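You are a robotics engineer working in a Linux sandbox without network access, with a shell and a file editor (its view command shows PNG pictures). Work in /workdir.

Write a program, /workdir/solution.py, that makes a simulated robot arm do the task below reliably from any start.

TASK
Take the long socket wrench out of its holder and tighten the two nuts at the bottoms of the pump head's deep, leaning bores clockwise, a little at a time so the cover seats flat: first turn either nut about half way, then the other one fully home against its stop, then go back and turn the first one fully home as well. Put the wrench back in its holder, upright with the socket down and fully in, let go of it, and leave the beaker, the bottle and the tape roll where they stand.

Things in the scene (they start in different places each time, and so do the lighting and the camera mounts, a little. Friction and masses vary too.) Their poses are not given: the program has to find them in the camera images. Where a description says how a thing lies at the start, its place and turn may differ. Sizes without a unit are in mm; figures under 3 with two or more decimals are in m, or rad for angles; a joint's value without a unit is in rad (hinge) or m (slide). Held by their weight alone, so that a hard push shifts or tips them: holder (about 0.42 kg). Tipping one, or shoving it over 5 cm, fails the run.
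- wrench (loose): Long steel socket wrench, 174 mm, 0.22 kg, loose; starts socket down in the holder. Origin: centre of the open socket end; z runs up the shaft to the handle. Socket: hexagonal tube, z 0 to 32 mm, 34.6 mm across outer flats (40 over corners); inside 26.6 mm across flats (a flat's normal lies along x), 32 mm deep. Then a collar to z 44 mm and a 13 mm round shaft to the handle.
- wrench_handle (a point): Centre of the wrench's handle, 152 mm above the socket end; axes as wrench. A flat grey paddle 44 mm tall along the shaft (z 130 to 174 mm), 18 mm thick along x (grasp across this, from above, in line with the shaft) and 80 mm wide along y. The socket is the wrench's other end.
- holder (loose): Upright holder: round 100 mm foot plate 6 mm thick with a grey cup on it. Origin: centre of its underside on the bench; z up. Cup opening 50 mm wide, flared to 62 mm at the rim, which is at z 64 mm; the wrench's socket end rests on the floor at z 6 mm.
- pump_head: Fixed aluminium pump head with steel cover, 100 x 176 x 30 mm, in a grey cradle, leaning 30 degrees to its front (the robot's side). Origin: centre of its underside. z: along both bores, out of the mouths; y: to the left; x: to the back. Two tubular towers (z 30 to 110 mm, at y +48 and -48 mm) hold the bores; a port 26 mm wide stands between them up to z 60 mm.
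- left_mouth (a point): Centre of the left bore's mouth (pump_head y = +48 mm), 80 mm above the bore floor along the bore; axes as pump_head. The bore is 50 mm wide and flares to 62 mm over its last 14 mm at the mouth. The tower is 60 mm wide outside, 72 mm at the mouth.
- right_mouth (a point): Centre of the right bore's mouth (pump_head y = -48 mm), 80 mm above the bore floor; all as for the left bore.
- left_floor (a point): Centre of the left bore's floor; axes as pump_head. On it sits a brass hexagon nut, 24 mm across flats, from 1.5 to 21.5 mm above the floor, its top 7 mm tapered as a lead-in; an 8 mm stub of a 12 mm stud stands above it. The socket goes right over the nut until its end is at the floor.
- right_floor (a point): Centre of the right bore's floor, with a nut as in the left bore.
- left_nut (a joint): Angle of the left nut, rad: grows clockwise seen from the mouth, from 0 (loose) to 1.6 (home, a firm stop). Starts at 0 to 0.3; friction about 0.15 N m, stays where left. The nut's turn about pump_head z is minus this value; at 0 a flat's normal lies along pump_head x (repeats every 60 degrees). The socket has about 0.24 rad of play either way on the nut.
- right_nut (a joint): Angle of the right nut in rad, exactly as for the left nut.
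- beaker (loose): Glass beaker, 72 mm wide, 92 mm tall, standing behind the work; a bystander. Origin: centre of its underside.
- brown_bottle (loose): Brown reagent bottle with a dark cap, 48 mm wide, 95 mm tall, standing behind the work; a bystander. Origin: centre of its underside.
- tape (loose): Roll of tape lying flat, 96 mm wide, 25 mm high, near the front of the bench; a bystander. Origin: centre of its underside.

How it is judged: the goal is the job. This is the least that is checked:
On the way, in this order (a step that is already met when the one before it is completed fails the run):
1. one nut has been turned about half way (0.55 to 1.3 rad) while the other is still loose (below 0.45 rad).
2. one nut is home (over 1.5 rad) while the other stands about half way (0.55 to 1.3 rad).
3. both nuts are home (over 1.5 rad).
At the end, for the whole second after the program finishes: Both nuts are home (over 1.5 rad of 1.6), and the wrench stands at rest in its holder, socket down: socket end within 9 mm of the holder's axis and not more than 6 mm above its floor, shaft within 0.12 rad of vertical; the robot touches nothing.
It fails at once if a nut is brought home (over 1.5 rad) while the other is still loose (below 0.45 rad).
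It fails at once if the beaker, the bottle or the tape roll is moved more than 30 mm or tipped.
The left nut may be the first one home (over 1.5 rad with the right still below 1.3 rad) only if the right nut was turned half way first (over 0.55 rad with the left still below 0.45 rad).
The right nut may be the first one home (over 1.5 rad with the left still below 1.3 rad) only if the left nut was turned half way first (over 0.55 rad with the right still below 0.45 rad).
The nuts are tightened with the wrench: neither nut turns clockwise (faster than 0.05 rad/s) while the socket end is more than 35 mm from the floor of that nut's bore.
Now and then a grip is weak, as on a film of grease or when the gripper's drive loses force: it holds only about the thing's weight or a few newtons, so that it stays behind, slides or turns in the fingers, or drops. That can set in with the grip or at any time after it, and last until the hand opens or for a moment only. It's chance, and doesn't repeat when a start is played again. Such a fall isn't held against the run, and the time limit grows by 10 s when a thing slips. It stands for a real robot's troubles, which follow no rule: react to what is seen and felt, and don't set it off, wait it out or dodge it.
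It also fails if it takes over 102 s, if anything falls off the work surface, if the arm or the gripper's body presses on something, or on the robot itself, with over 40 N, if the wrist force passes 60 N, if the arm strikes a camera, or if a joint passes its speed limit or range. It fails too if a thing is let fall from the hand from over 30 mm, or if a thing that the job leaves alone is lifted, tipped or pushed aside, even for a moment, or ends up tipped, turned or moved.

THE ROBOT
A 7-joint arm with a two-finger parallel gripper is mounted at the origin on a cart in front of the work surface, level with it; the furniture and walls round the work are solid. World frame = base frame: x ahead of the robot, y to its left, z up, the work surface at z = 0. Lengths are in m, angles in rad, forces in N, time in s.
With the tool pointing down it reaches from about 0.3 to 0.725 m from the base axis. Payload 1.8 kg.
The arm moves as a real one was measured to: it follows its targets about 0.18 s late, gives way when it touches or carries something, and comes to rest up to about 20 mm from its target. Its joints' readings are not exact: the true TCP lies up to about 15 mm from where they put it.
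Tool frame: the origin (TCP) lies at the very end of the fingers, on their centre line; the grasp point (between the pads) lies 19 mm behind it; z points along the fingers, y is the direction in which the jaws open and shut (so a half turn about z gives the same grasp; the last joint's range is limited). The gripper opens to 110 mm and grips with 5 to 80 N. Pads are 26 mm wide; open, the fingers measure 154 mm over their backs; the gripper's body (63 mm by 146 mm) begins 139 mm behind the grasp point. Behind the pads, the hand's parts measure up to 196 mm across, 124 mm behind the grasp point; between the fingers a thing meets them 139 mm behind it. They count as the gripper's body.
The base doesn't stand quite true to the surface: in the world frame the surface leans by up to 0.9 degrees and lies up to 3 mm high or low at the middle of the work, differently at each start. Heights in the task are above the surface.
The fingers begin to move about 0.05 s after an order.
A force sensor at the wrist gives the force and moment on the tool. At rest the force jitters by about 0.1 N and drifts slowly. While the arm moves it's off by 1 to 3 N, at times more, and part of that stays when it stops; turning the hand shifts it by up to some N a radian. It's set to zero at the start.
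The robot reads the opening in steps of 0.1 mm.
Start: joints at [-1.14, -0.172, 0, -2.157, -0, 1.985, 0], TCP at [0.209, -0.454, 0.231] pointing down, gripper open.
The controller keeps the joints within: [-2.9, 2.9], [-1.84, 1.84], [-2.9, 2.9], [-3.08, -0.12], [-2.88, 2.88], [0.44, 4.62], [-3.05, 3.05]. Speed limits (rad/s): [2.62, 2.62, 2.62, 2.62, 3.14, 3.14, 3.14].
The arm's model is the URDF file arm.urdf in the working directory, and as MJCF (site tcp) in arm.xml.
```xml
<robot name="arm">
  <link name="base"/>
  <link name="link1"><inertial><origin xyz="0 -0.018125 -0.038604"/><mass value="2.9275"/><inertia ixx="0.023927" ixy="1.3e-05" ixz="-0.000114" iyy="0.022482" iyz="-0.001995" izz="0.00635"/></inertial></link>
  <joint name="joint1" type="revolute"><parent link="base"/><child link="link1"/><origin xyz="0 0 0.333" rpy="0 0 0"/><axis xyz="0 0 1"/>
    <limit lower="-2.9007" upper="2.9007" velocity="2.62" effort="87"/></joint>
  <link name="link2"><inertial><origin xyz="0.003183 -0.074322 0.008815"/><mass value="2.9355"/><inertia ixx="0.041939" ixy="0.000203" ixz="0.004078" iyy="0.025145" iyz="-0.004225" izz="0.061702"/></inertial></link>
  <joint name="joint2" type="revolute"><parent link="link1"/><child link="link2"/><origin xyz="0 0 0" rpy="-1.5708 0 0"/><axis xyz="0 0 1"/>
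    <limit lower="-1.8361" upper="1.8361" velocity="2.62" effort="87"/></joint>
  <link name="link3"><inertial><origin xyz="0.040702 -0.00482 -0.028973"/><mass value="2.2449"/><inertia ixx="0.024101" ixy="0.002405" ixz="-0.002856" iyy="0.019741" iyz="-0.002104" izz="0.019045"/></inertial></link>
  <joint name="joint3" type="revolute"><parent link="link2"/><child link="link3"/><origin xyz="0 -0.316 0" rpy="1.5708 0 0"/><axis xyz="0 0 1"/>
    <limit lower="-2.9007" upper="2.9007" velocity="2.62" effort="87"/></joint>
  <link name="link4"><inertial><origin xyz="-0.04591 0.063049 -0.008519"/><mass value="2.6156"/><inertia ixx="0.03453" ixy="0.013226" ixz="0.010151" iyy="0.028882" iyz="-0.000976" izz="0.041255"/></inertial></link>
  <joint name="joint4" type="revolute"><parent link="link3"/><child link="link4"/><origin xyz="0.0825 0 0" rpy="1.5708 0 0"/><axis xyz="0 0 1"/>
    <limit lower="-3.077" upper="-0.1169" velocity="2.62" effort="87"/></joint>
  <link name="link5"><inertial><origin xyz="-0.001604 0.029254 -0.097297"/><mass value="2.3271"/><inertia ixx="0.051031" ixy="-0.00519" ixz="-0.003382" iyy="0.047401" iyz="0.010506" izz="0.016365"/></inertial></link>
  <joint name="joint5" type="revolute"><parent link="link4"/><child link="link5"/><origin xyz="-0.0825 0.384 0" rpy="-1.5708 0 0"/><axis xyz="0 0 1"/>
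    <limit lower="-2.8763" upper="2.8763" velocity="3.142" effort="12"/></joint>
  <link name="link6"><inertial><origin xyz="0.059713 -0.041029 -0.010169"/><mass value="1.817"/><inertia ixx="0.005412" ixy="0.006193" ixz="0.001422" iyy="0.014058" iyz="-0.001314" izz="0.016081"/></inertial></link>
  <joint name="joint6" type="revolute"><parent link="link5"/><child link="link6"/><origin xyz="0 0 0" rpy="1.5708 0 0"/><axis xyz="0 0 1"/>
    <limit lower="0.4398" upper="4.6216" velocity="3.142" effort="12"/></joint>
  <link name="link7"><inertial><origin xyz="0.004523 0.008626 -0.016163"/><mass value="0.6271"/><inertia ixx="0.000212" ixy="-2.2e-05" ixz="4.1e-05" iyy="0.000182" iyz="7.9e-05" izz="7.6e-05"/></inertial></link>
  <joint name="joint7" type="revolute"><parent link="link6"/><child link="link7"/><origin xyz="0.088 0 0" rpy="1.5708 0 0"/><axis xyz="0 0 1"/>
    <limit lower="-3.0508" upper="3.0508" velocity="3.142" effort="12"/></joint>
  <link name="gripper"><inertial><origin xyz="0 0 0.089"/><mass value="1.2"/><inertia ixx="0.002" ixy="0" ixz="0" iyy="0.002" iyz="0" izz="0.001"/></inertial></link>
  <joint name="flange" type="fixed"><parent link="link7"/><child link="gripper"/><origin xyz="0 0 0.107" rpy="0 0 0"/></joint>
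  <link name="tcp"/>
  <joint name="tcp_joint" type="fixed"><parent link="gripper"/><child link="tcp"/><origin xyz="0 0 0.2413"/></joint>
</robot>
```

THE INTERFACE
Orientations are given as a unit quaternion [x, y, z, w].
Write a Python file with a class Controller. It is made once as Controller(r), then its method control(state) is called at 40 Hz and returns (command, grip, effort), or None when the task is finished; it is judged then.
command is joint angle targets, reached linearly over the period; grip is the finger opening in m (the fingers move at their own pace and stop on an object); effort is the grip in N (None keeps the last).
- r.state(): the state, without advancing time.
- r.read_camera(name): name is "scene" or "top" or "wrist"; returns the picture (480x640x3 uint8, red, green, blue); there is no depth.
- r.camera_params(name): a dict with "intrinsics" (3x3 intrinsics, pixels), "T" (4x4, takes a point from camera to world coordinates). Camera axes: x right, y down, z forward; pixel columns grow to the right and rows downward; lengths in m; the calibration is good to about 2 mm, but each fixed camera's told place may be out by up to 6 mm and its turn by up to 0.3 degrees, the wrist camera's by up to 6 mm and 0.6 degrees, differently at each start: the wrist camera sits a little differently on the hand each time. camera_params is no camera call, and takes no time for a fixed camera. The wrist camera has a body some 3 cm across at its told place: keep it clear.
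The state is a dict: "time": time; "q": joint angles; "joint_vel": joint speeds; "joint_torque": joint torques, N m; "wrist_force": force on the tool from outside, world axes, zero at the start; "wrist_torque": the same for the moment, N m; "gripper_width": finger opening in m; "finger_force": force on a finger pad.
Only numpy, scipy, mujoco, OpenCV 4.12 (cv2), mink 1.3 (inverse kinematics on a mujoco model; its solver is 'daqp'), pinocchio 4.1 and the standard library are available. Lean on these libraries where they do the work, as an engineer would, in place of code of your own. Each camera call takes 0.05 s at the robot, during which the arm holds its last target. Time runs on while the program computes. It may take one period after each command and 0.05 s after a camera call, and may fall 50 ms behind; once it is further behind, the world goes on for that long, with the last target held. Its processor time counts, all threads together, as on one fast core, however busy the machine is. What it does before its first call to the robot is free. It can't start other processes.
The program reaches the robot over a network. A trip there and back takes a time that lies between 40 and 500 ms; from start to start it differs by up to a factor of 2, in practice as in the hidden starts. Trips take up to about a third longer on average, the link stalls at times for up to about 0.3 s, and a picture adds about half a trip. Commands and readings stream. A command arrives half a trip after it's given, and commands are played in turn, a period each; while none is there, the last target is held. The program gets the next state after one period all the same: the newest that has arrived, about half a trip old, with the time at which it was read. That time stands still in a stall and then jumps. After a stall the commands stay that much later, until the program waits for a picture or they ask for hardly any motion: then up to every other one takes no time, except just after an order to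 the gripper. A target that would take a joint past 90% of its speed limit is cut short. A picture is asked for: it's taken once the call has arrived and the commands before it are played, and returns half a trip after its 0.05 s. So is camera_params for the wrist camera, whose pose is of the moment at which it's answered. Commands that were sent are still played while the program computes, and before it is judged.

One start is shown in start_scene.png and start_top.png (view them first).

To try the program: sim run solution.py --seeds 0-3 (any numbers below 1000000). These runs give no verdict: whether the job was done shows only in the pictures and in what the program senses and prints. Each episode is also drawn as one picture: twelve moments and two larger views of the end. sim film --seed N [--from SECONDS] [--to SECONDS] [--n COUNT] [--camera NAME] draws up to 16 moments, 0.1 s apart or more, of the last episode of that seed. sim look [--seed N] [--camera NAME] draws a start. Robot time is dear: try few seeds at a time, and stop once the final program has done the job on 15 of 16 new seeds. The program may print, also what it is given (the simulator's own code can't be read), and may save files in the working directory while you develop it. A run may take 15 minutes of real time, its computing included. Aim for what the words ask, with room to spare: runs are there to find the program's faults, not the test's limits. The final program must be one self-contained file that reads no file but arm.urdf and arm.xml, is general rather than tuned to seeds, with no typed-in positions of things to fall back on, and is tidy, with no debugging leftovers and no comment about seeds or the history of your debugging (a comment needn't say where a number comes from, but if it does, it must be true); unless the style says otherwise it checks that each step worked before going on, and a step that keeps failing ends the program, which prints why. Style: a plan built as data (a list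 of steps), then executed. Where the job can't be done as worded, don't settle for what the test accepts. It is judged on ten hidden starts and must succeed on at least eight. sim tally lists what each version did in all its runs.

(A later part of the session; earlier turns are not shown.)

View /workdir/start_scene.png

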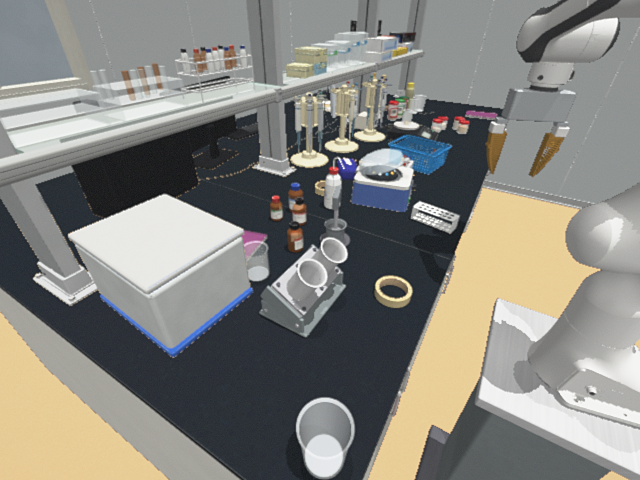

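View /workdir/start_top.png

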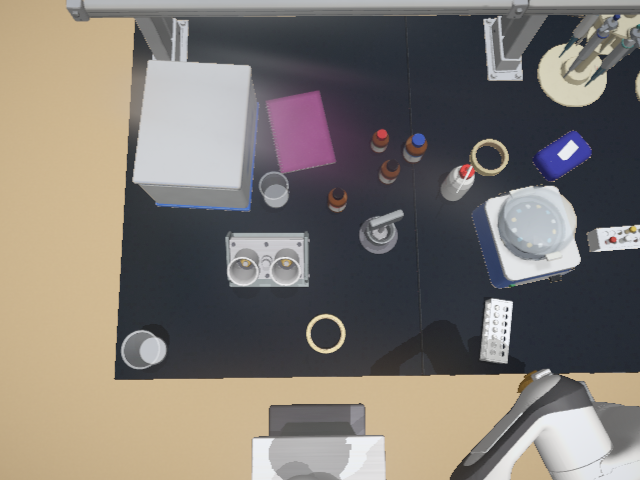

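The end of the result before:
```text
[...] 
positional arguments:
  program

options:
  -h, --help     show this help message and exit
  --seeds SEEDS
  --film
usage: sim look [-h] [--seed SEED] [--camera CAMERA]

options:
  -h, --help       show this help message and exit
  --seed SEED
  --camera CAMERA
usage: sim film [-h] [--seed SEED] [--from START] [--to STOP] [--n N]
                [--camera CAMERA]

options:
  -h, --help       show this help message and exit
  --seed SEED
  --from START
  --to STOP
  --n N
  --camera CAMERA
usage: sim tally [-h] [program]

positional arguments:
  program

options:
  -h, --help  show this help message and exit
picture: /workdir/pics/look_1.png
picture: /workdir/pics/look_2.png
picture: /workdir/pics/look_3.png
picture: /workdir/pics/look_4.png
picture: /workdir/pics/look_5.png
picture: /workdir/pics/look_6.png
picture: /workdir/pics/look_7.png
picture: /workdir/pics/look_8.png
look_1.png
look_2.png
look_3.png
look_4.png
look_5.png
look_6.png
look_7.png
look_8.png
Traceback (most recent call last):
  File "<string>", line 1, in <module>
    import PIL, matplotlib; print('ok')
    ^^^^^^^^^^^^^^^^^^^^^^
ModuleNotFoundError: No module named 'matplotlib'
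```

```bash
cd /workdir; python -c "
import cv2,numpy as np
I=[cv2.imread(f'pics/look_{i}.png') for i in range(1,9)]
print([i.shape for i in I])
cv2.imwrite('pics/m.png',np.vstack([np.hstack(I[0:3]),np.hstack(I[3:6])]))
cv2.imwrite('pics/m2.png',np.hstack(I[6:8]))
"
```

View /workdir/pics/m.png

View /workdir/pics/m2.png

```text
[(480, 640, 3), (480, 640, 3), (480, 640, 3), (480, 640, 3), (480, 640, 3), (480, 640, 3), (480, 640, 3), (480, 640, 3)]
```

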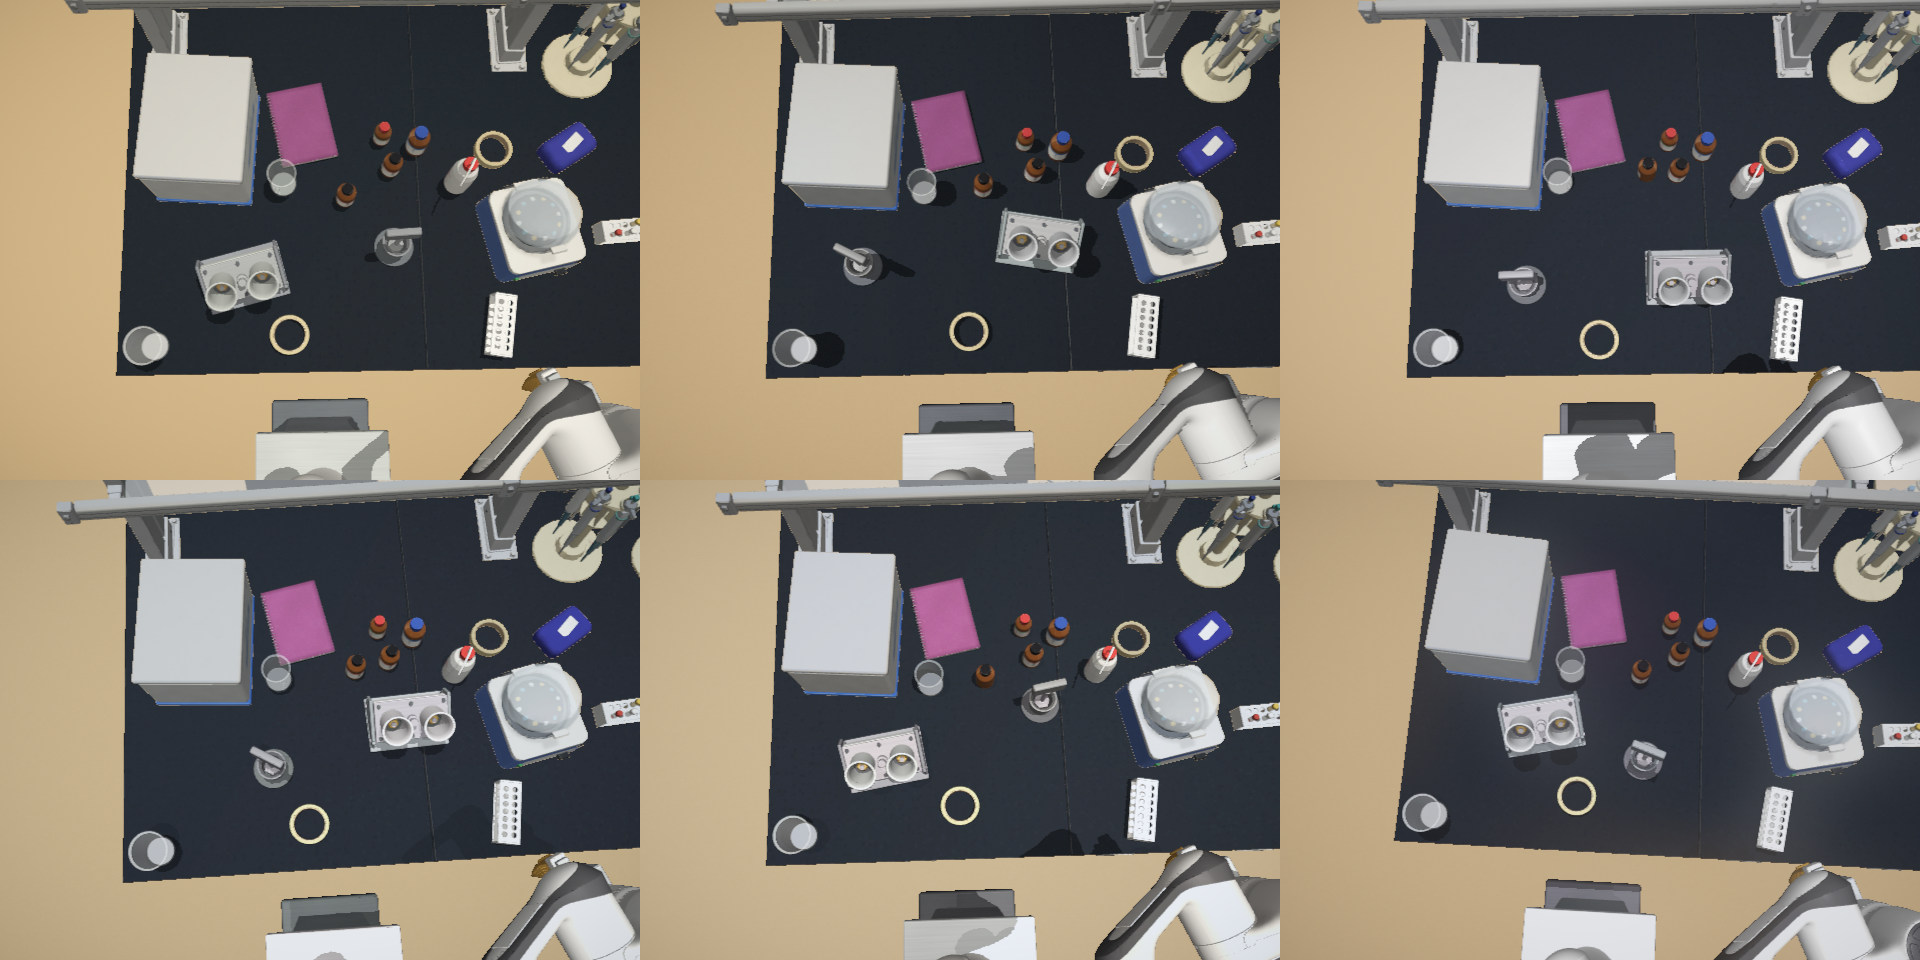

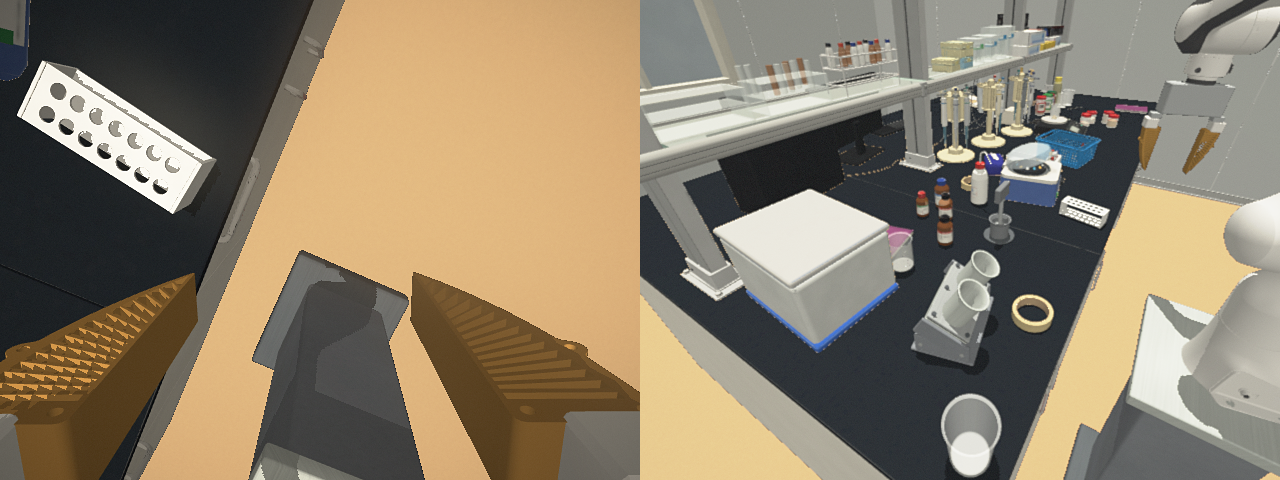

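```bash
cd /workdir; mkdir -p dev; cat > dev/p0.py <<'E'
import numpy as np, pickle, time, os
class Controller:
    def __init__(s,r):
        d={}
        for c in ('top','scene','wrist'):
            t0=r.state()['time']
            d[c]=(r.read_camera(c),r.camera_params(c))
            print(c,r.state()['time']-t0)
        d['st']=r.state()
        np.set_printoptions(precision=4,suppress=True)
        for c in ('top','scene','wrist'): print(c,d[c][1])
        print(d['st'])
        n=len([f for f in os.listdir('/workdir/dev') if f.startswith('s0_')])
        pickle.dump(d,open(f'/workdir/dev/s0_{n}_{os.getpid()}.pk','wb'))
    def control(s,st): return None
E
sim run dev/p0.py --seeds 1-4; ls dev
```

```text
seed 1: ran (1.87 s)
  peaks (forces smoothed over 0.04 s; joint_speed as a share of its limit): {'wrist_N': 0.1, 'joint_speed': 0.0}
  printed:
    top 0.1333
    scene 0.1667
    wrist 0.24169999999999997
    top {'intrinsics': array([[559.7317,   0.    , 320.0959],
           [  0.    , 559.7317, 248.4397],
           [  0.    ,   0.    ,   1.    ]]), 'T': array([[-0.0189, -0.9843,  0.1755,  0.343 ],
           [-0.9998,  0.0179, -0.0075,  0.0132],
           [ 0.0043, -0.1756, -0.9845,  1.3989],
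           [ 0.    ,  0.    ,  0.    ,  1.    ]])}
    scene {'intrinsics': array([[321.839 ,   0.    , 320.8088],
           [  0.    , 321.839 , 238.2634],
           [  0.    ,   0.    ,   1.    ]]), 'T': array([[-0.8529, -0.3114,  0.4189,  0.263 ],
           [-0.522 ,  0.4982, -0.6923,  0.6047],
           [ 0.0069, -0.8092, -0.5875,  0.6016],
           [ 0.    ,  0.    ,  0.    ,  1.    ]])}
    wrist {'intrinsics': array([[454.7423,   0.    , 316.5397],
           [  0.    , 454.7423, 243.4785],
           [  0.    ,   0.    ,   1.    ]]), 'T': array([[-0.9081, -0.4064, -0.1012,  0.2383],
           [-0.4188,  0.8809,  0.2207, -0.5274],
           [-0.0005,  0.2428, -0.9701,  0.4498],
           [ 0.    ,  0.    ,  0.    ,  1.    ]])}
    {'time': 0.5417, 'q': array([-1.14  , -0.1726, -0.    , -2.1612,  0.    ,  1.9852,  0.    ]), 'joint_vel': array([ 0.0002, -0.0004, -0.0018, -0.0016, -0.0032,  0.0008, -0.0016]), 'joint_torque': array([  0.33  , -27.0993,   0.2122,  25.5644,   0.7692,   2.7115,
             0.0391]), 'wrist_force': array([0.1126, 0.2411, 0.0301]), 'wrist_torque': array([ 0.0053, -0.0022, -0.0011]), 'finger_force': 0.0, 'gripper_width': 0.110565}
seed 2: ran (2.1 s)
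  peaks (forces smoothed over 0.04 s; joint_speed as a share of its limit): {'wrist_N': 0.04, 'joint_speed': 0.0}
  printed:
    top 0.1667
    scene 0.225
    wrist 0.35000000000000003
    top {'intrinsics': array([[559.7317,   0.    , 320.0959],
           [  0.    , 559.7317, 248.4397],
           [  0.    ,   0.    ,   1.    ]]), 'T': array([[-0.0245, -0.9776,  0.2092,  0.3082],
           [-0.9995,  0.0278,  0.0128, -0.0103],
           [-0.0184, -0.2088, -0.9778,  1.4233],
           [ 0.    ,  0.    ,  0.    ,  1.    ]])}
    scene {'intrinsics': array([[321.839 ,   0.    , 320.8088],
           [  0.    , 321.839 , 238.2634],
           [  0.    ,   0.    ,   1.    ]]), 'T': array([[-0.8609, -0.2972,  0.4128,  0.2331],
           [-0.5087,  0.5119, -0.6922,  0.5792],
           [-0.0056, -0.806 , -0.5919,  0.6085],
           [ 0.    ,  0.    ,  0.    ,  1.    ]])}
    wrist {'intrinsics': array([[454.7423,   0.    , 316.5397],
           [  0.    , 454.7423, 243.4785],
           [  0.    ,   0.    ,   1.    ]]), 'T': array([[-0.9081, -0.4064, -0.1012,  0.2383],
           [-0.4188,  0.8809,  0.2207, -0.5274],
           [-0.0005,  0.2428, -0.9701,  0.4498],
           [ 0.    ,  0.    ,  0.    ,  1.    ]])}
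    {'time': 0.7417, 'q': array([-1.14  , -0.1726, -0.    , -2.1612, -0.    ,  1.9852,  0.    ]), 'joint_vel': array([-0.0035,  0.0018, -0.0004,  0.0011,  0.0018, -0.0002, -0.0037]), 'joint_torque': array([ -0.2602, -26.9807,  -0.4086,  25.7859,   0.7021,   2.8052,
             0.0698]), 'wrist_force': array([0.0569, 0.2028, 0.1035]), 'wrist_torque': array([ 0.0036, -0.0008, -0.0043]), 'finger_force': 0.0, 'gripper_width': 0.110565}
seed 3: ran (1.96 s)
  peaks (forces smoothed over 0.04 s; joint_speed as a share of its limit): {'wrist_N': 0.07, 'joint_speed': 0.0}
  printed:
    top 0.15
    scene 0.17500000000000002
    wrist 0.2917
    top {'intrinsics': array([[559.7317,   0.    , 320.0959],
           [  0.    , 559.7317, 248.4397],
           [  0.    ,   0.    ,   1.    ]]), 'T': array([[-0.0122, -0.9778,  0.2091,  0.3061],
           [-0.9999,  0.0139,  0.007 , -0.002 ],
           [-0.0097, -0.209 , -0.9779,  1.4131],
           [ 0.    ,  0.    ,  0.    ,  1.    ]])}
    scene {'intrinsics': array([[321.839 ,   0.    , 320.8088],
           [  0.    , 321.839 , 238.2634],
           [  0.    ,   0.    ,   1.    ]]), 'T': array([[-0.8529, -0.3052,  0.4236,  0.2353],
           [-0.5221,  0.4928, -0.6961,  0.5946],
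           [ 0.0037, -0.8149, -0.5796,  0.6032],
           [ 0.    ,  0.    ,  0.    ,  1.    ]])}
    wrist {'intrinsics': array([[454.7423,   0.    , 316.5397],
           [  0.    , 454.7423, 243.4785],
           [  0.    ,   0.    ,   1.    ]]), 'T': array([[-0.9081, -0.4064, -0.1012,  0.2383],
           [-0.4188,  0.8809,  0.2207, -0.5274],
           [-0.0005,  0.2428, -0.9701,  0.4498],
           [ 0.    ,  0.    ,  0.    ,  1.    ]])}
    {'time': 0.6167, 'q': array([-1.14  , -0.1726,  0.    , -2.1613, -0.    ,  1.9852,  0.    ]), 'joint_vel': array([-0.0014, -0.0013, -0.0002,  0.0002, -0.0009, -0.0031, -0.0003]), 'joint_torque': array([ -0.391 , -27.3787,  -0.6753,  25.5705,   0.7088,   2.6541,
             0.1001]), 'wrist_force': array([-0.0497, -0.0632,  0.1217]), 'wrist_torque': array([-0.0064, -0.0007,  0.0035]), 'finger_force': 0.0, 'gripper_width': 0.110565}
seed 4: ran (1.95 s)
  peaks (forces smoothed over 0.04 s; joint_speed as a share of its limit): {'wrist_N': 0.06, 'joint_speed': 0.0}
  printed:
    top 0.1417
    scene 0.1916
    wrist 0.27499999999999997
    top {'intrinsics': array([[559.7317,   0.    , 320.0959],
           [  0.    , 559.7317, 248.4397],
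           [  0.    ,   0.    ,   1.    ]]), 'T': array([[-0.0717, -0.9762,  0.2047,  0.3401],
           [-0.9974,  0.0708, -0.0119,  0.014 ],
           [-0.0029, -0.205 , -0.9788,  1.3977],
           [ 0.    ,  0.    ,  0.    ,  1.    ]])}
    scene {'intrinsics': array([[321.839 ,   0.    , 320.8088],
           [  0.    , 321.839 , 238.2634],
           [  0.    ,   0.    ,   1.    ]]), 'T': array([[-0.8621, -0.3115,  0.3998,  0.2562],
           [-0.5066,  0.5045, -0.6992,  0.6097],
           [ 0.016 , -0.8053, -0.5927,  0.6241],
           [ 0.    ,  0.    ,  0.    ,  1.    ]])}
    wrist {'intrinsics': array([[454.7423,   0.    , 316.5397],
           [  0.    , 454.7423, 243.4785],
           [  0.    ,   0.    ,   1.    ]]), 'T': array([[-0.9081, -0.4064, -0.1012,  0.2383],
           [-0.4188,  0.8809,  0.2207, -0.5274],
           [-0.0005,  0.2428, -0.9701,  0.4498],
           [ 0.    ,  0.    ,  0.    ,  1.    ]])}
    {'time': 0.6083, 'q': array([-1.14  , -0.1726, -0.    , -2.1612,  0.    ,  1.9852,  0.    ]), 'joint_vel': array([ 0.    ,  0.0027,  0.001 , -0.0011, -0.0007,  0.0006, -0.0006]), 'joint_torque': array([  0.2224, -27.1727,   0.1101,  25.5622,   0.7063,   2.7904,
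            -0.0248]), 'wrist_force': array([ 0.0899, -0.0328,  0.0359]), 'wrist_torque': array([ 0.0042, -0.0095, -0.0027]), 'finger_force': 0.0, 'gripper_width': 0.110565}
4 run
p0.py
s0_0_1018.pk
s0_1_1017.pk
s0_2_1020.pk
s0_3_1021.pk
```

```bash
cd /workdir; cat > dev/v0.py <<'E'
import pickle,glob,cv2,numpy as np
o=[]
for f in sorted(glob.glob('dev/s0_*.pk')):
    d=pickle.load(open(f,'rb')); print(f,d['top'][1]['T'][:3,3])
    o.append(cv2.resize(d['top'][0][170:340,160:480,::-1],None,fx=3,fy=3,interpolation=cv2.INTER_CUBIC))
cv2.imwrite('pics/m.png',np.vstack([np.hstack(o[:2]),np.hstack(o[2:])]))
o=[]
for f in sorted(glob.glob('dev/s0_*.pk')):
    d=pickle.load(open(f,'rb'))
    o.append(cv2.resize(d['scene'][0][170:400,170:490,::-1],None,fx=3,fy=3,interpolation=cv2.INTER_CUBIC))
cv2.imwrite('pics/m2.png',np.vstack([np.hstack(o[:2]),np.hstack(o[2:])]))
E
python dev/v0.py
```

View /workdir/pics/m.png

View /workdir/pics/m2.png

```text
dev/s0_0_1018.pk [ 0.30817106 -0.01027663  1.42328335]
dev/s0_1_1017.pk [0.34301329 0.01321575 1.39891759]
dev/s0_2_1020.pk [ 0.30608854 -0.00199962  1.41311677]
dev/s0_3_1021.pk [0.34013653 0.01396536 1.39768246]
```

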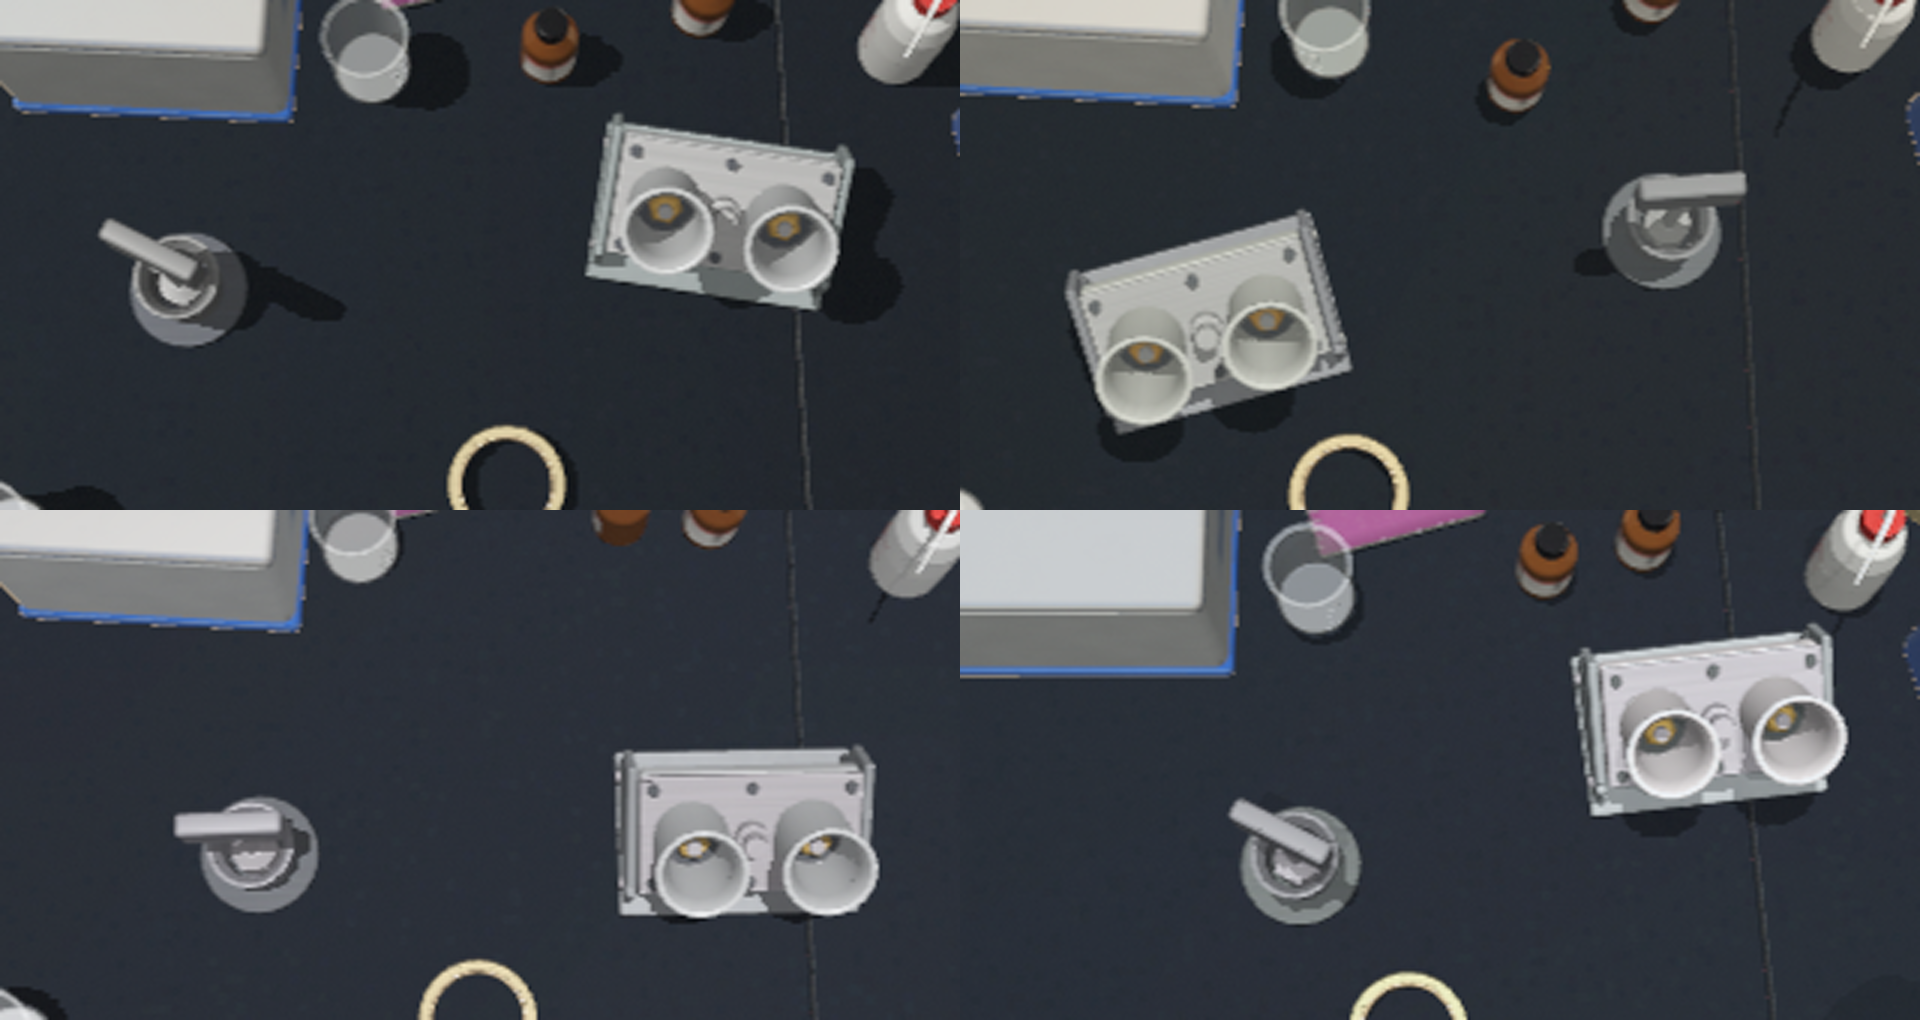

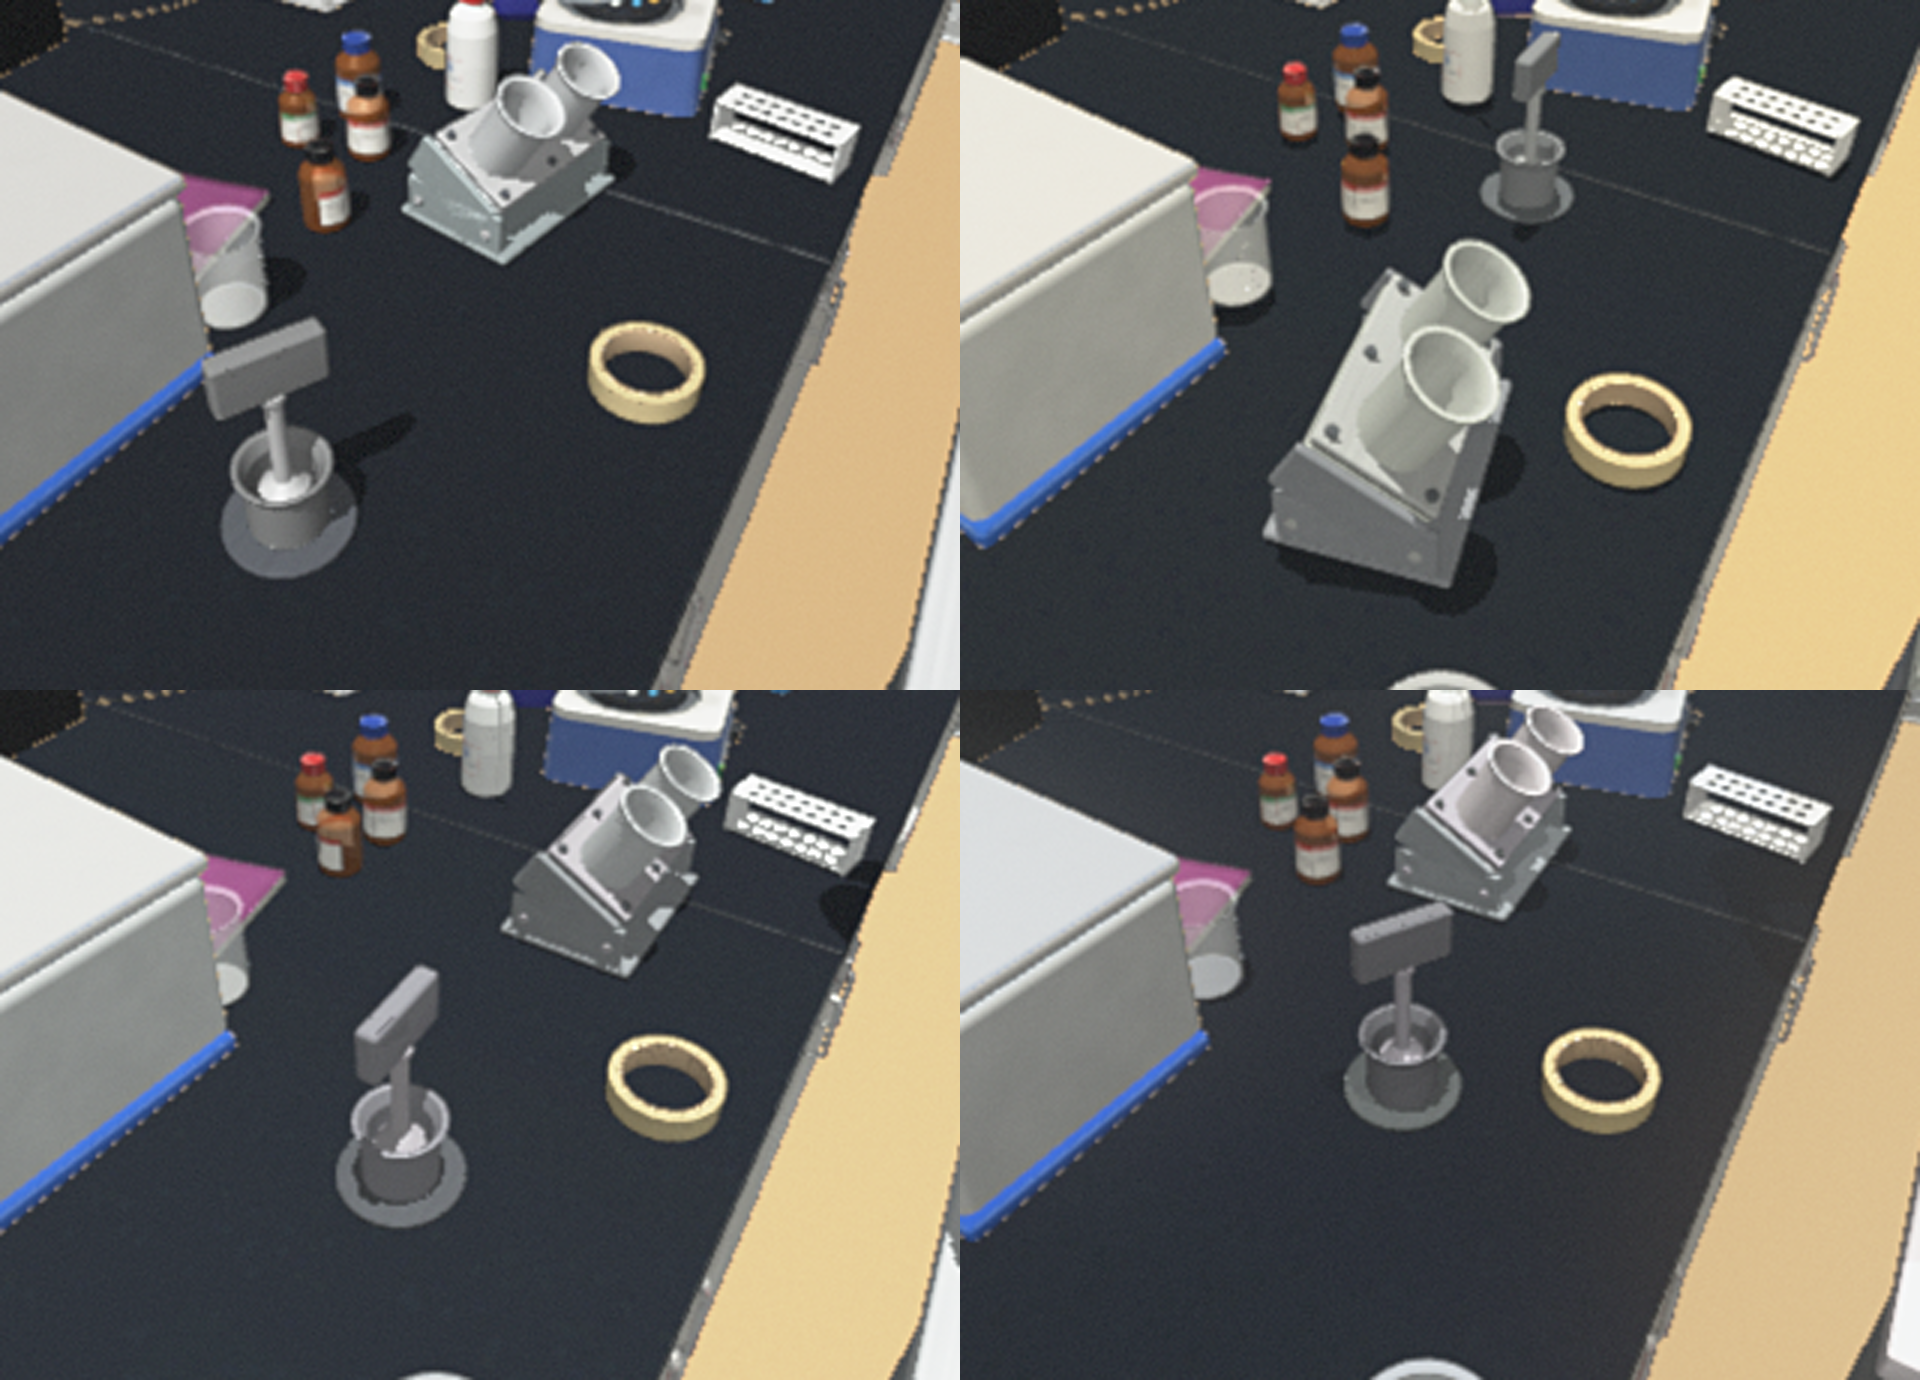

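```bash
cd /workdir; cat > dev/vis.py <<'E'
import numpy as np, cv2
from scipy.spatial.transform import Rotation as Rot
from scipy.optimize import least_squares
LEAN=np.radians(30)
def pose(p=(0,0,0),R=None):
    T=np.eye(4); T[:3,3]=p
    if R is not None: T[:3,:3]=R
    return T
def rot(axes,a): return Rot.from_euler(axes,a).as_matrix()
def apply(T,P): return P@T[:3,:3].T+T[:3,3]
def circle(r,c,n):
    a=np.arange(n)*2*np.pi/n
    return np.c_[r*np.cos(a),r*np.sin(a),0*a]+c
class View:
    def __init__(s,img,K,T):
        s.img,s.K,s.T=img,K,T
        s.grey=cv2.cvtColor(img,cv2.COLOR_RGB2GRAY).astype(np.float32)
    def project(s,P):
        c=(P-s.T[:3,3])@s.T[:3,:3]
        return c[...,:2]/c[...,2:]*s.K[0,0]+s.K[:2,2]
    def back(s,uv,z):
        d=s.T[:3,:3]@np.linalg.solve(s.K,[*uv,1]); return s.T[:3,3]+d*(z-s.T[2,3])/d[2]
def sample(im,uv):
    f=uv.reshape(-1,uv.shape[-2],2).astype(np.float32)
    return np.concatenate([cv2.remap(im,f[i:i+30000],None,cv2.INTER_LINEAR,borderMode=cv2.BORDER_REPLICATE) for i in range(0,len(f),30000)]).reshape(uv.shape[:-1])
def pump_R(yaw): return rot('ZY',[yaw,-LEAN])
E
cat > dev/v1.py <<'E'
import sys; sys.path.insert(0,'dev')
from vis import *
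import pickle,glob,time
from scipy.optimize import minimize
rings=lambda r,n:np.vstack([circle(r,[0,y,0],n) for y in(.048,-.048)])
for f in sorted(glob.glob('dev/s0_*.pk')):
    d=pickle.load(open(f,'rb'))
    V=[View(d[c][0],d[c][1]['intrinsics'],d[c][1]['T']) for c in('top','scene')]
    for v in V: v.ridge=cv2.GaussianBlur(cv2.morphologyEx(v.grey,cv2.MORPH_TOPHAT,np.ones((5,5))),(0,0),1)
    v=V[0]
    G=np.stack(np.meshgrid(np.arange(.3,.72,.004),np.arange(-.4,.4,.004),[.16]),-1).reshape(-1,3)
    best=(0,)
    for yaw in np.arange(-.6,.61,.08):
        s=np.sqrt(sample(v.ridge,v.project(G[:,None]+rings(.0335,24)@pump_R(yaw).T))).mean(1)
        if s.max()>best[0]: best=(s.max(),G[s.argmax()],yaw)
    def cost(x): return -sum(np.sqrt(sample(v.ridge,v.project(x[:3]+rings(.0335,48)@pump_R(x[3]).T))).mean() for v in V)
    ray=(best[1]-v.T[:3,3]);ray/=-ray[2]
    x0=min((np.r_[best[1]+ray*t,best[2]] for t in np.arange(-.04,.04,.003)),key=cost)
    r=minimize(cost,x0,method='Nelder-Mead',options=dict(initial_simplex=np.vstack([x0,x0+np.diag([.004,.004,.004,.05])])))
    print(best,r.x,r.fun)
E
python dev/v1.py
```

```text
(np.float32(5.4772935), array([ 0.572, -0.184,  0.16 ]), np.float64(-0.20000000000000018)) [ 0.57272384 -0.18571225  0.14338609 -0.17034898] -10.321002960205078
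(np.float32(4.8652577), array([0.472, 0.18 , 0.16 ]), np.float64(0.2799999999999996)) [0.47439111 0.17873688 0.16030193 0.26141853] -10.339349746704102
(np.float32(5.0860305), array([ 0.476, -0.204,  0.16 ]), np.float64(0.0399999999999997)) [ 0.47706193 -0.20748546  0.14803866  0.00857267] -11.65062141418457
(np.float32(6.207524), array([ 0.584, -0.224,  0.16 ]), np.float64(0.0399999999999997)) [ 0.58460172 -0.22151742  0.16350947  0.04943967] -11.394708633422852
```

```bash
cd /workdir; cat >> dev/vis.py <<'E'
rings=lambda r,n:np.vstack([circle(r,[0,y,0],n) for y in(.048,-.048)])
def rect(hx,hy,z,n=6):
    t=np.linspace(-.85,.85,n); o=np.ones(n)
    return np.r_[np.c_[o*hx,t*.04,o*z],np.c_[-o*hx,t*.04,o*z],[[0,hy,z],[0,-hy,z]]]
def coarse(v):
    neutral=v.img.min(2).astype(np.float32)*2-v.img.max(2)
    ridge=np.sqrt(cv2.GaussianBlur(cv2.morphologyEx(neutral,cv2.MORPH_TOPHAT,np.ones((5,5))),(0,0),1))
    G=np.stack(np.meshgrid(np.arange(.3,.73,.004),np.arange(-.45,.45,.004),[0.]),-1).reshape(-1,3)
    M=G+[0,0,.154]; M=M[sample(neutral,v.project(M[:,None]))[:,0]>60]
    best=(0,)
    for yaw in np.arange(-.6,.61,.08):
        s=sample(ridge,v.project(M[:,None]+rings(.0335,24)@pump_R(yaw).T)).mean(1)
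        if s.max()>best[0]: best=(s.max(),M[s.argmax()],yaw)
    def step(G,a,b): return np.sqrt(np.clip(sample(neutral,v.project(G[:,None]+a))-sample(neutral,v.project(G[:,None]+b)),0,40)).mean(1)
    s=step(G,circle(.045,[0,0,.006],24),circle(.055,[0,0,.006],24))
    H=G[np.argsort(-s)[:60]]
    s=step(H,circle(.045,[0,0,.006],24),circle(.055,[0,0,.006],24))
    s=s*sample(ridge,v.project(H[:,None]+circle(.033,[0,0,.064],24))).mean(1)
    hb=(0,)
    for yaw in np.arange(-np.pi/2,np.pi/2,.08):
        R=rot('Z',yaw)
        for dx in np.arange(-.008,.0081,.004):
          for dy in np.arange(-.008,.0081,.004):
            t=s*step(H+[dx,dy,0],rect(.005,.036,.18)@R.T,rect(.014,.045,.18)@R.T)
            if t.max()>hb[0]: hb=(t.max(),H[t.argmax()],yaw,(dx,dy))
    return best,hb
E
cat > dev/v2.py <<'E'
import sys; sys.path.insert(0,'dev')
from vis import *
import pickle,glob,time
for f in sorted(glob.glob('dev/s0_*.pk')):
    d=pickle.load(open(f,'rb'))
    t=time.time();print(coarse(View(d['top'][0],d['top'][1]['intrinsics'],d['top'][1]['T'])),time.time()-t)
E
python dev/v2.py
cat > dev/p1.py <<'E'
import sys; sys.path.insert(0,'/workdir/dev')
import numpy as np, pickle, os, mujoco, mink
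E
cat dev/vis.py >> dev/p1.py; cat >> dev/p1.py <<'E'
DT=.025
class Kin:
    def __init__(s):
        s.m=mujoco.MjModel.from_xml_path('arm.xml'); s.c=mink.Configuration(s.m)
        s.t=mink.FrameTask('tcp','site',1.,1.,lm_damping=1e-3); s.p=mink.PostureTask(s.m,cost=[0,0,.02,0,0,0,0]); s.p.set_target(np.zeros(7))
    def fk(s,q):
        s.c.update(q); return s.c.get_transform_frame_to_world('tcp','site').as_matrix()
    def ik(s,T,q,n=2):
        s.c.update(q); s.t.set_target(mink.SE3.from_matrix(T))
        for _ in range(n): s.c.integrate_inplace(mink.solve_ik(s.c,[s.t,s.p],1.,'daqp',damping=1e-6),1.)
        return s.c.q
class Controller:
    def __init__(s,r):
        s.r=r; s.k=Kin(); s.st=r.state(); s.q=s.st['q'].copy(); s.T=s.k.fk(s.q); s.grip=.11; s.log=[]; s.pics=[]; s.g=s.run()
    def control(s,st):
        s.st=st; c=next(s.g,None); s.log.append((st,s.q.copy()))
        if c is None: pickle.dump((s.log,s.pics),open(f'/workdir/dev/e1_{s.tag}.pk','wb'))
        return c
    def pic(s,n='wrist'):
        im=s.r.read_camera(n); p=s.r.camera_params(n); s.pics.append((n,im,p,s.r.state(),len(s.log))); return View(im,p['intrinsics'],p['T'])
    def move(s,T,dur):
        A=s.T.copy(); rv=Rot.from_matrix(T[:3,:3]@A[:3,:3].T).as_rotvec(); n=int(dur/DT)
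        for i in range(1,n+1):
            u=i/n; u=u**3*(10-15*u+6*u*u)
            s.T=pose(A[:3,3]+u*(T[:3,3]-A[:3,3]),Rot.from_rotvec(u*rv).as_matrix()@A[:3,:3]); s.q=s.k.ik(s.T,s.q); yield s.q,s.grip,80
    def hold(s,d):
        for i in range(int(d/DT)): yield s.q,s.grip,80
        A=s.k.fk(s.st['q']); print(round(s.st['time'],2),'err',((A-s.T)[:3,3]*1e3).round(1),(s.st['q']-s.q).round(4),s.st['wrist_force'].round(1),s.q.round(2))
    def run(s):
        (_,m,yaw),(_,h,hy,_)=coarse(s.pic('top')); s.pic('scene'); s.pic(); s.tag=f'{m[0]:.3f}'
        D=np.diag([1,-1,-1.]); P=pose(m,pump_R(yaw))
        yield from s.move(pose([.35,-.3,.35],rot('Z',-.5)@D),1.5)
        yield from s.move(P@pose([-.04,0,.08],D),2); yield from s.hold(1); s.pic()
        yield from s.move(P@pose([0,0,.08],rot('Z',np.pi/2)@D),1.5); yield from s.hold(1); s.pic()
        yield from s.move(P@pose([0,0,.08],rot('Z',0)@D),1.5); yield from s.hold(1); s.pic()
        yield from s.move(P@pose([0,0,.08],rot('Z',-np.pi/2)@D),1.5); yield from s.hold(1); s.pic()
        for d in ([.01,0,0],[-.01,0,0],[0,.01,0],[0,-.01,0],[0,0,.01],[0,0,-.01]):
            yield from s.move(s.T@pose(d),1); yield from s.hold(.4)
        yield from s.move(pose(s.T[:3,3]+[0,0,.08],s.T[:3,:3]),1)
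        yield from s.move(pose(h+[0,0,.23],rot('Z',hy-np.pi/2)@D),2); yield from s.hold(1); s.pic()
        yield from s.move(pose(h+[0,0,.23],rot('Z',hy)@D),1.5); yield from s.hold(1); s.pic()
        yield from s.move(pose(h+[0,0,.23],rot('Z',hy+np.pi/2)@D),1.5); yield from s.hold(1); s.pic()
        s.grip=.018; yield from s.hold(1.5); s.pic()
E
sim run dev/p1.py --seeds 1-2
```

```text
((np.float32(5.6798644), array([ 0.572, -0.182,  0.154]), np.float64(-0.20000000000000018)), (np.float32(210.38065), array([0.572, 0.262, 0.   ]), np.float64(-0.45079632679489556), (np.float64(0.0), np.float64(0.0)))) 0.4043455123901367
((np.float32(4.6924133), array([0.472, 0.178, 0.154]), np.float64(0.2799999999999996)), (np.float32(136.87172), array([ 0.592, -0.182,  0.   ]), np.float64(-0.05079632679489521), (np.float64(0.004), np.float64(-0.004)))) 0.3477489948272705
((np.float32(5.409227), array([ 0.476, -0.206,  0.154]), np.float64(0.0399999999999997)), (np.float32(180.13535), array([0.516, 0.198, 0.   ]), np.float64(0.2692036732051051), (np.float64(0.0), np.float64(-0.008)))) 0.32915735244750977
((np.float32(6.125314), array([ 0.584, -0.222,  0.154]), np.float64(0.0399999999999997)), (np.float32(201.54378), array([0.54 , 0.122, 0.   ]), np.float64(-0.5307963267948956), (np.float64(0.0), np.float64(0.0)))) 0.32385849952697754
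seed 1: ran (35.12 s, 0.38 s of it while the program computed)
  peaks (forces smoothed over 0.04 s; joint_speed as a share of its limit): {'wrist_N': 1.44, 'joint_speed': 0.61}
  printed:
    5.42 err [-4.3 -3.4 -3.9] [-0.012  -0.0096  0.0116 -0.0076  0.0262 -0.0129 -0.0284] [-0.2  1.8  0.7] [ 0.4  -0.86  0.   -3.01 -0.13  2.66  0.22]
    8.17 err [-9.  -1.6 -7.1] [ 0.0009 -0.0202  0.0056 -0.0242  0.0044 -0.0062  0.0262] [-2.1  2.3 -0.1] [ 0.39 -0.74 -0.   -2.89 -0.12  2.67 -1.37]
    10.92 err [-8.4 -2.3 -6.6] [ 0.0009 -0.0202  0.0021 -0.0237  0.0044 -0.0054 -0.0186] [-0.2  1.7  0.5] [ 0.39 -0.74  0.   -2.89 -0.12  2.67  0.2 ]
    13.66 err [-8.4 -2.3 -6.6] [ 0.0009 -0.0202  0.0021 -0.0236  0.0044 -0.0054 -0.0214] [-0.7 -0.1  0.1] [ 0.39 -0.74  0.   -2.89 -0.12  2.67  1.77]
    15.3 err [-7.8 -1.5 -6.6] [ 0.0065 -0.0156  0.0019 -0.02   -0.0233 -0.0069  0.0273] [-0.9 -0.1  0.1] [ 0.36 -0.74 -0.   -2.89 -0.09  2.67  1.72]
    16.7 err [-6.5 -7.3 -6.6] [-0.0109 -0.0202  0.0019 -0.0236  0.0055 -0.0054 -0.0214] [-0.8 -0.2  0.1] [ 0.39 -0.74  0.   -2.89 -0.12  2.67  1.77]
    18.1 err [ 0.1 -4.6 -4. ] [-0.0115  0.0092  0.0019  0.0029  0.0084 -0.0062 -0.0262] [-0.4 -0.1  0.3] [ 0.39 -0.77  0.   -2.92 -0.12  2.67  1.77]
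    19.5 err [-6.9 -6.5 -6.9] [-0.009  -0.0202  0.0019 -0.0241  0.0055 -0.0054 -0.0214] [-0.6 -0.1  0.2] [ 0.39 -0.74 -0.   -2.89 -0.12  2.67  1.77]
    20.9 err [-7.9 -4.8 -6.7] [-0.0052 -0.0191  0.0019 -0.0222  0.0107 -0.0082 -0.0248] [-0.6 -0.5  0.4] [ 0.38 -0.7   0.   -2.89 -0.12  2.7   1.77]
    22.3 err [  0.   -2.2 -10.5] [-0.009   0.0174  0.0019 -0.0161  0.0055  0.0303 -0.0214] [-0.7 -0.1  0.1] [ 0.39 -0.74 -0.   -2.89 -0.12  2.67  1.77]
    26.3 err [-0.5  5.6 -6.9] [ 0.0055 -0.0118 -0.0035 -0.0357  0.0135  0.0315  0.0114] [-0.5 -0.2  0. ] [-0.3   0.19 -0.   -1.71 -0.    1.91  1.32]
    29.04 err [-0.6  5.3 -6.9] [ 0.0055 -0.0118 -0.0035 -0.0357  0.0127  0.0315  0.0203] [0.6 1.3 0.1] [-0.3   0.19  0.   -1.71 -0.    1.91 -0.25]
    31.78 err [-1.3  5.6 -7.2] [ 0.0055 -0.0118 -0.0035 -0.0357  0.0127  0.0292  0.0205] [-1.   2.7  0.2] [-0.3   0.19  0.   -1.71 -0.    1.91 -1.82]
    33.53 err [-1.3  5.6 -7.2] [ 0.0055 -0.0118 -0.0035 -0.0357  0.0127  0.0292  0.0205] [-1.2  2.6  0.1] [-0.3   0.19  0.   -1.71 -0.    1.91 -1.82]
seed 2: ran (36.21 s, 0.39 s of it while the program computed)
  peaks (forces smoothed over 0.04 s; joint_speed as a share of its limit): {'wrist_N': 1.44, 'joint_speed': 0.6}
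  printed:
    5.63 err [-5.5 -0.5 -2.8] [-0.0083 -0.0057  0.0045 -0.0024 -0.0261 -0.0176  0.0358] [-0.2  0.3  0.3] [-0.34 -0.46 -0.   -2.75  0.2   2.8  -0.31]
    8.48 err [-6.2  0.4 -5. ] [-0.0043 -0.0145  0.0045 -0.0315  0.0031  0.0238  0.0228] [-0.8  0.6 -0.2] [-0.33 -0.38 -0.   -2.62  0.18  2.76 -1.85]
    11.34 err [-6.   0.3 -4.7] [-0.0043 -0.0145  0.0045 -0.0309  0.0031  0.0238 -0.02  ] [-0.2  0.4 -0. ] [-0.33 -0.38  0.   -2.62  0.18  2.76 -0.28]
    14.19 err [-5.9  0.3 -4.6] [-0.0043 -0.0145  0.0045 -0.0308  0.0031  0.0238 -0.0229] [-0.4 -0.2  0.1] [-0.33 -0.38  0.   -2.62  0.18  2.76  1.29]
    15.94 err [-5.2  2.8 -4.6] [ 0.0065 -0.0154  0.0001 -0.0331 -0.0213  0.0277  0.0181] [-0.4 -0.1  0.2] [-0.35 -0.37 -0.   -2.61  0.2   2.75  1.25]
    17.34 err [-5.7 -2.6 -4.7] [-0.0054 -0.0103  0.0001 -0.0271  0.004   0.0236 -0.0229] [-0.4 -0.3  0.2] [-0.33 -0.38  0.   -2.62  0.18  2.76  1.29]
    18.74 err [ 0.3 -3.3 -3.3] [-0.0041  0.0097  0.0001 -0.0012 -0.0029  0.0117 -0.0146] [-0.3 -0.1  0.3] [-0.33 -0.4  -0.   -2.65  0.18  2.77  1.29]
    20.14 err [-6.4 -2.2 -5.7] [-0.0054 -0.0103  0.0001 -0.0284  0.004   0.0229 -0.0229] [-0.2 -0.1  0. ] [-0.33 -0.38  0.   -2.62  0.18  2.76  1.29]
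    21.54 err [-11.2  -0.4  -6.1] [-0.0076 -0.0183  0.0001 -0.0256 -0.0038 -0.0049 -0.017 ] [-0.2 -0.1  0.2] [-0.33 -0.35 -0.   -2.62  0.18  2.79  1.29]
    22.94 err [ -3.2  -2.5 -10.5] [-0.0039  0.0124  0.0001 -0.0152  0.004   0.0229 -0.0229] [-0.5 -0.3  0.2] [-0.33 -0.38  0.   -2.62  0.18  2.76  1.29]
    26.94 err [-0.6 -4.9 -7.5] [-0.0011 -0.0105  0.0016 -0.0349 -0.0156  0.0292 -0.015 ] [-0.7 -0.6 -0.2] [ 0.43  0.22  0.   -1.67 -0.    1.9   2.45]
    29.8 err [-0.3 -4.6 -7.1] [-0.0008 -0.0105  0.0016 -0.0341 -0.0156  0.0292  0.0259] [-0.1  0.2 -0.1] [ 0.43  0.22  0.   -1.67 -0.    1.9   0.88]
    32.65 err [-0.4 -4.3 -7. ] [-0.0008 -0.0105  0.0016 -0.0339 -0.0146  0.0292  0.0256] [-0.9  0.6 -0.1] [ 0.43  0.22  0.   -1.67 -0.    1.9  -0.69]
    34.5 err [-0.4 -4.3 -7. ] [-0.0008 -0.0105  0.0016 -0.0339 -0.0146  0.0292  0.0256] [-0.8  0.6 -0.1] [ 0.43  0.22  0.   -1.67 -0.    1.9  -0.69]
seed 1 drawn, picture: /workdir/pics/film_6_1.png
seed 2 drawn, picture: /workdir/pics/film_6_2.png
2 run
```

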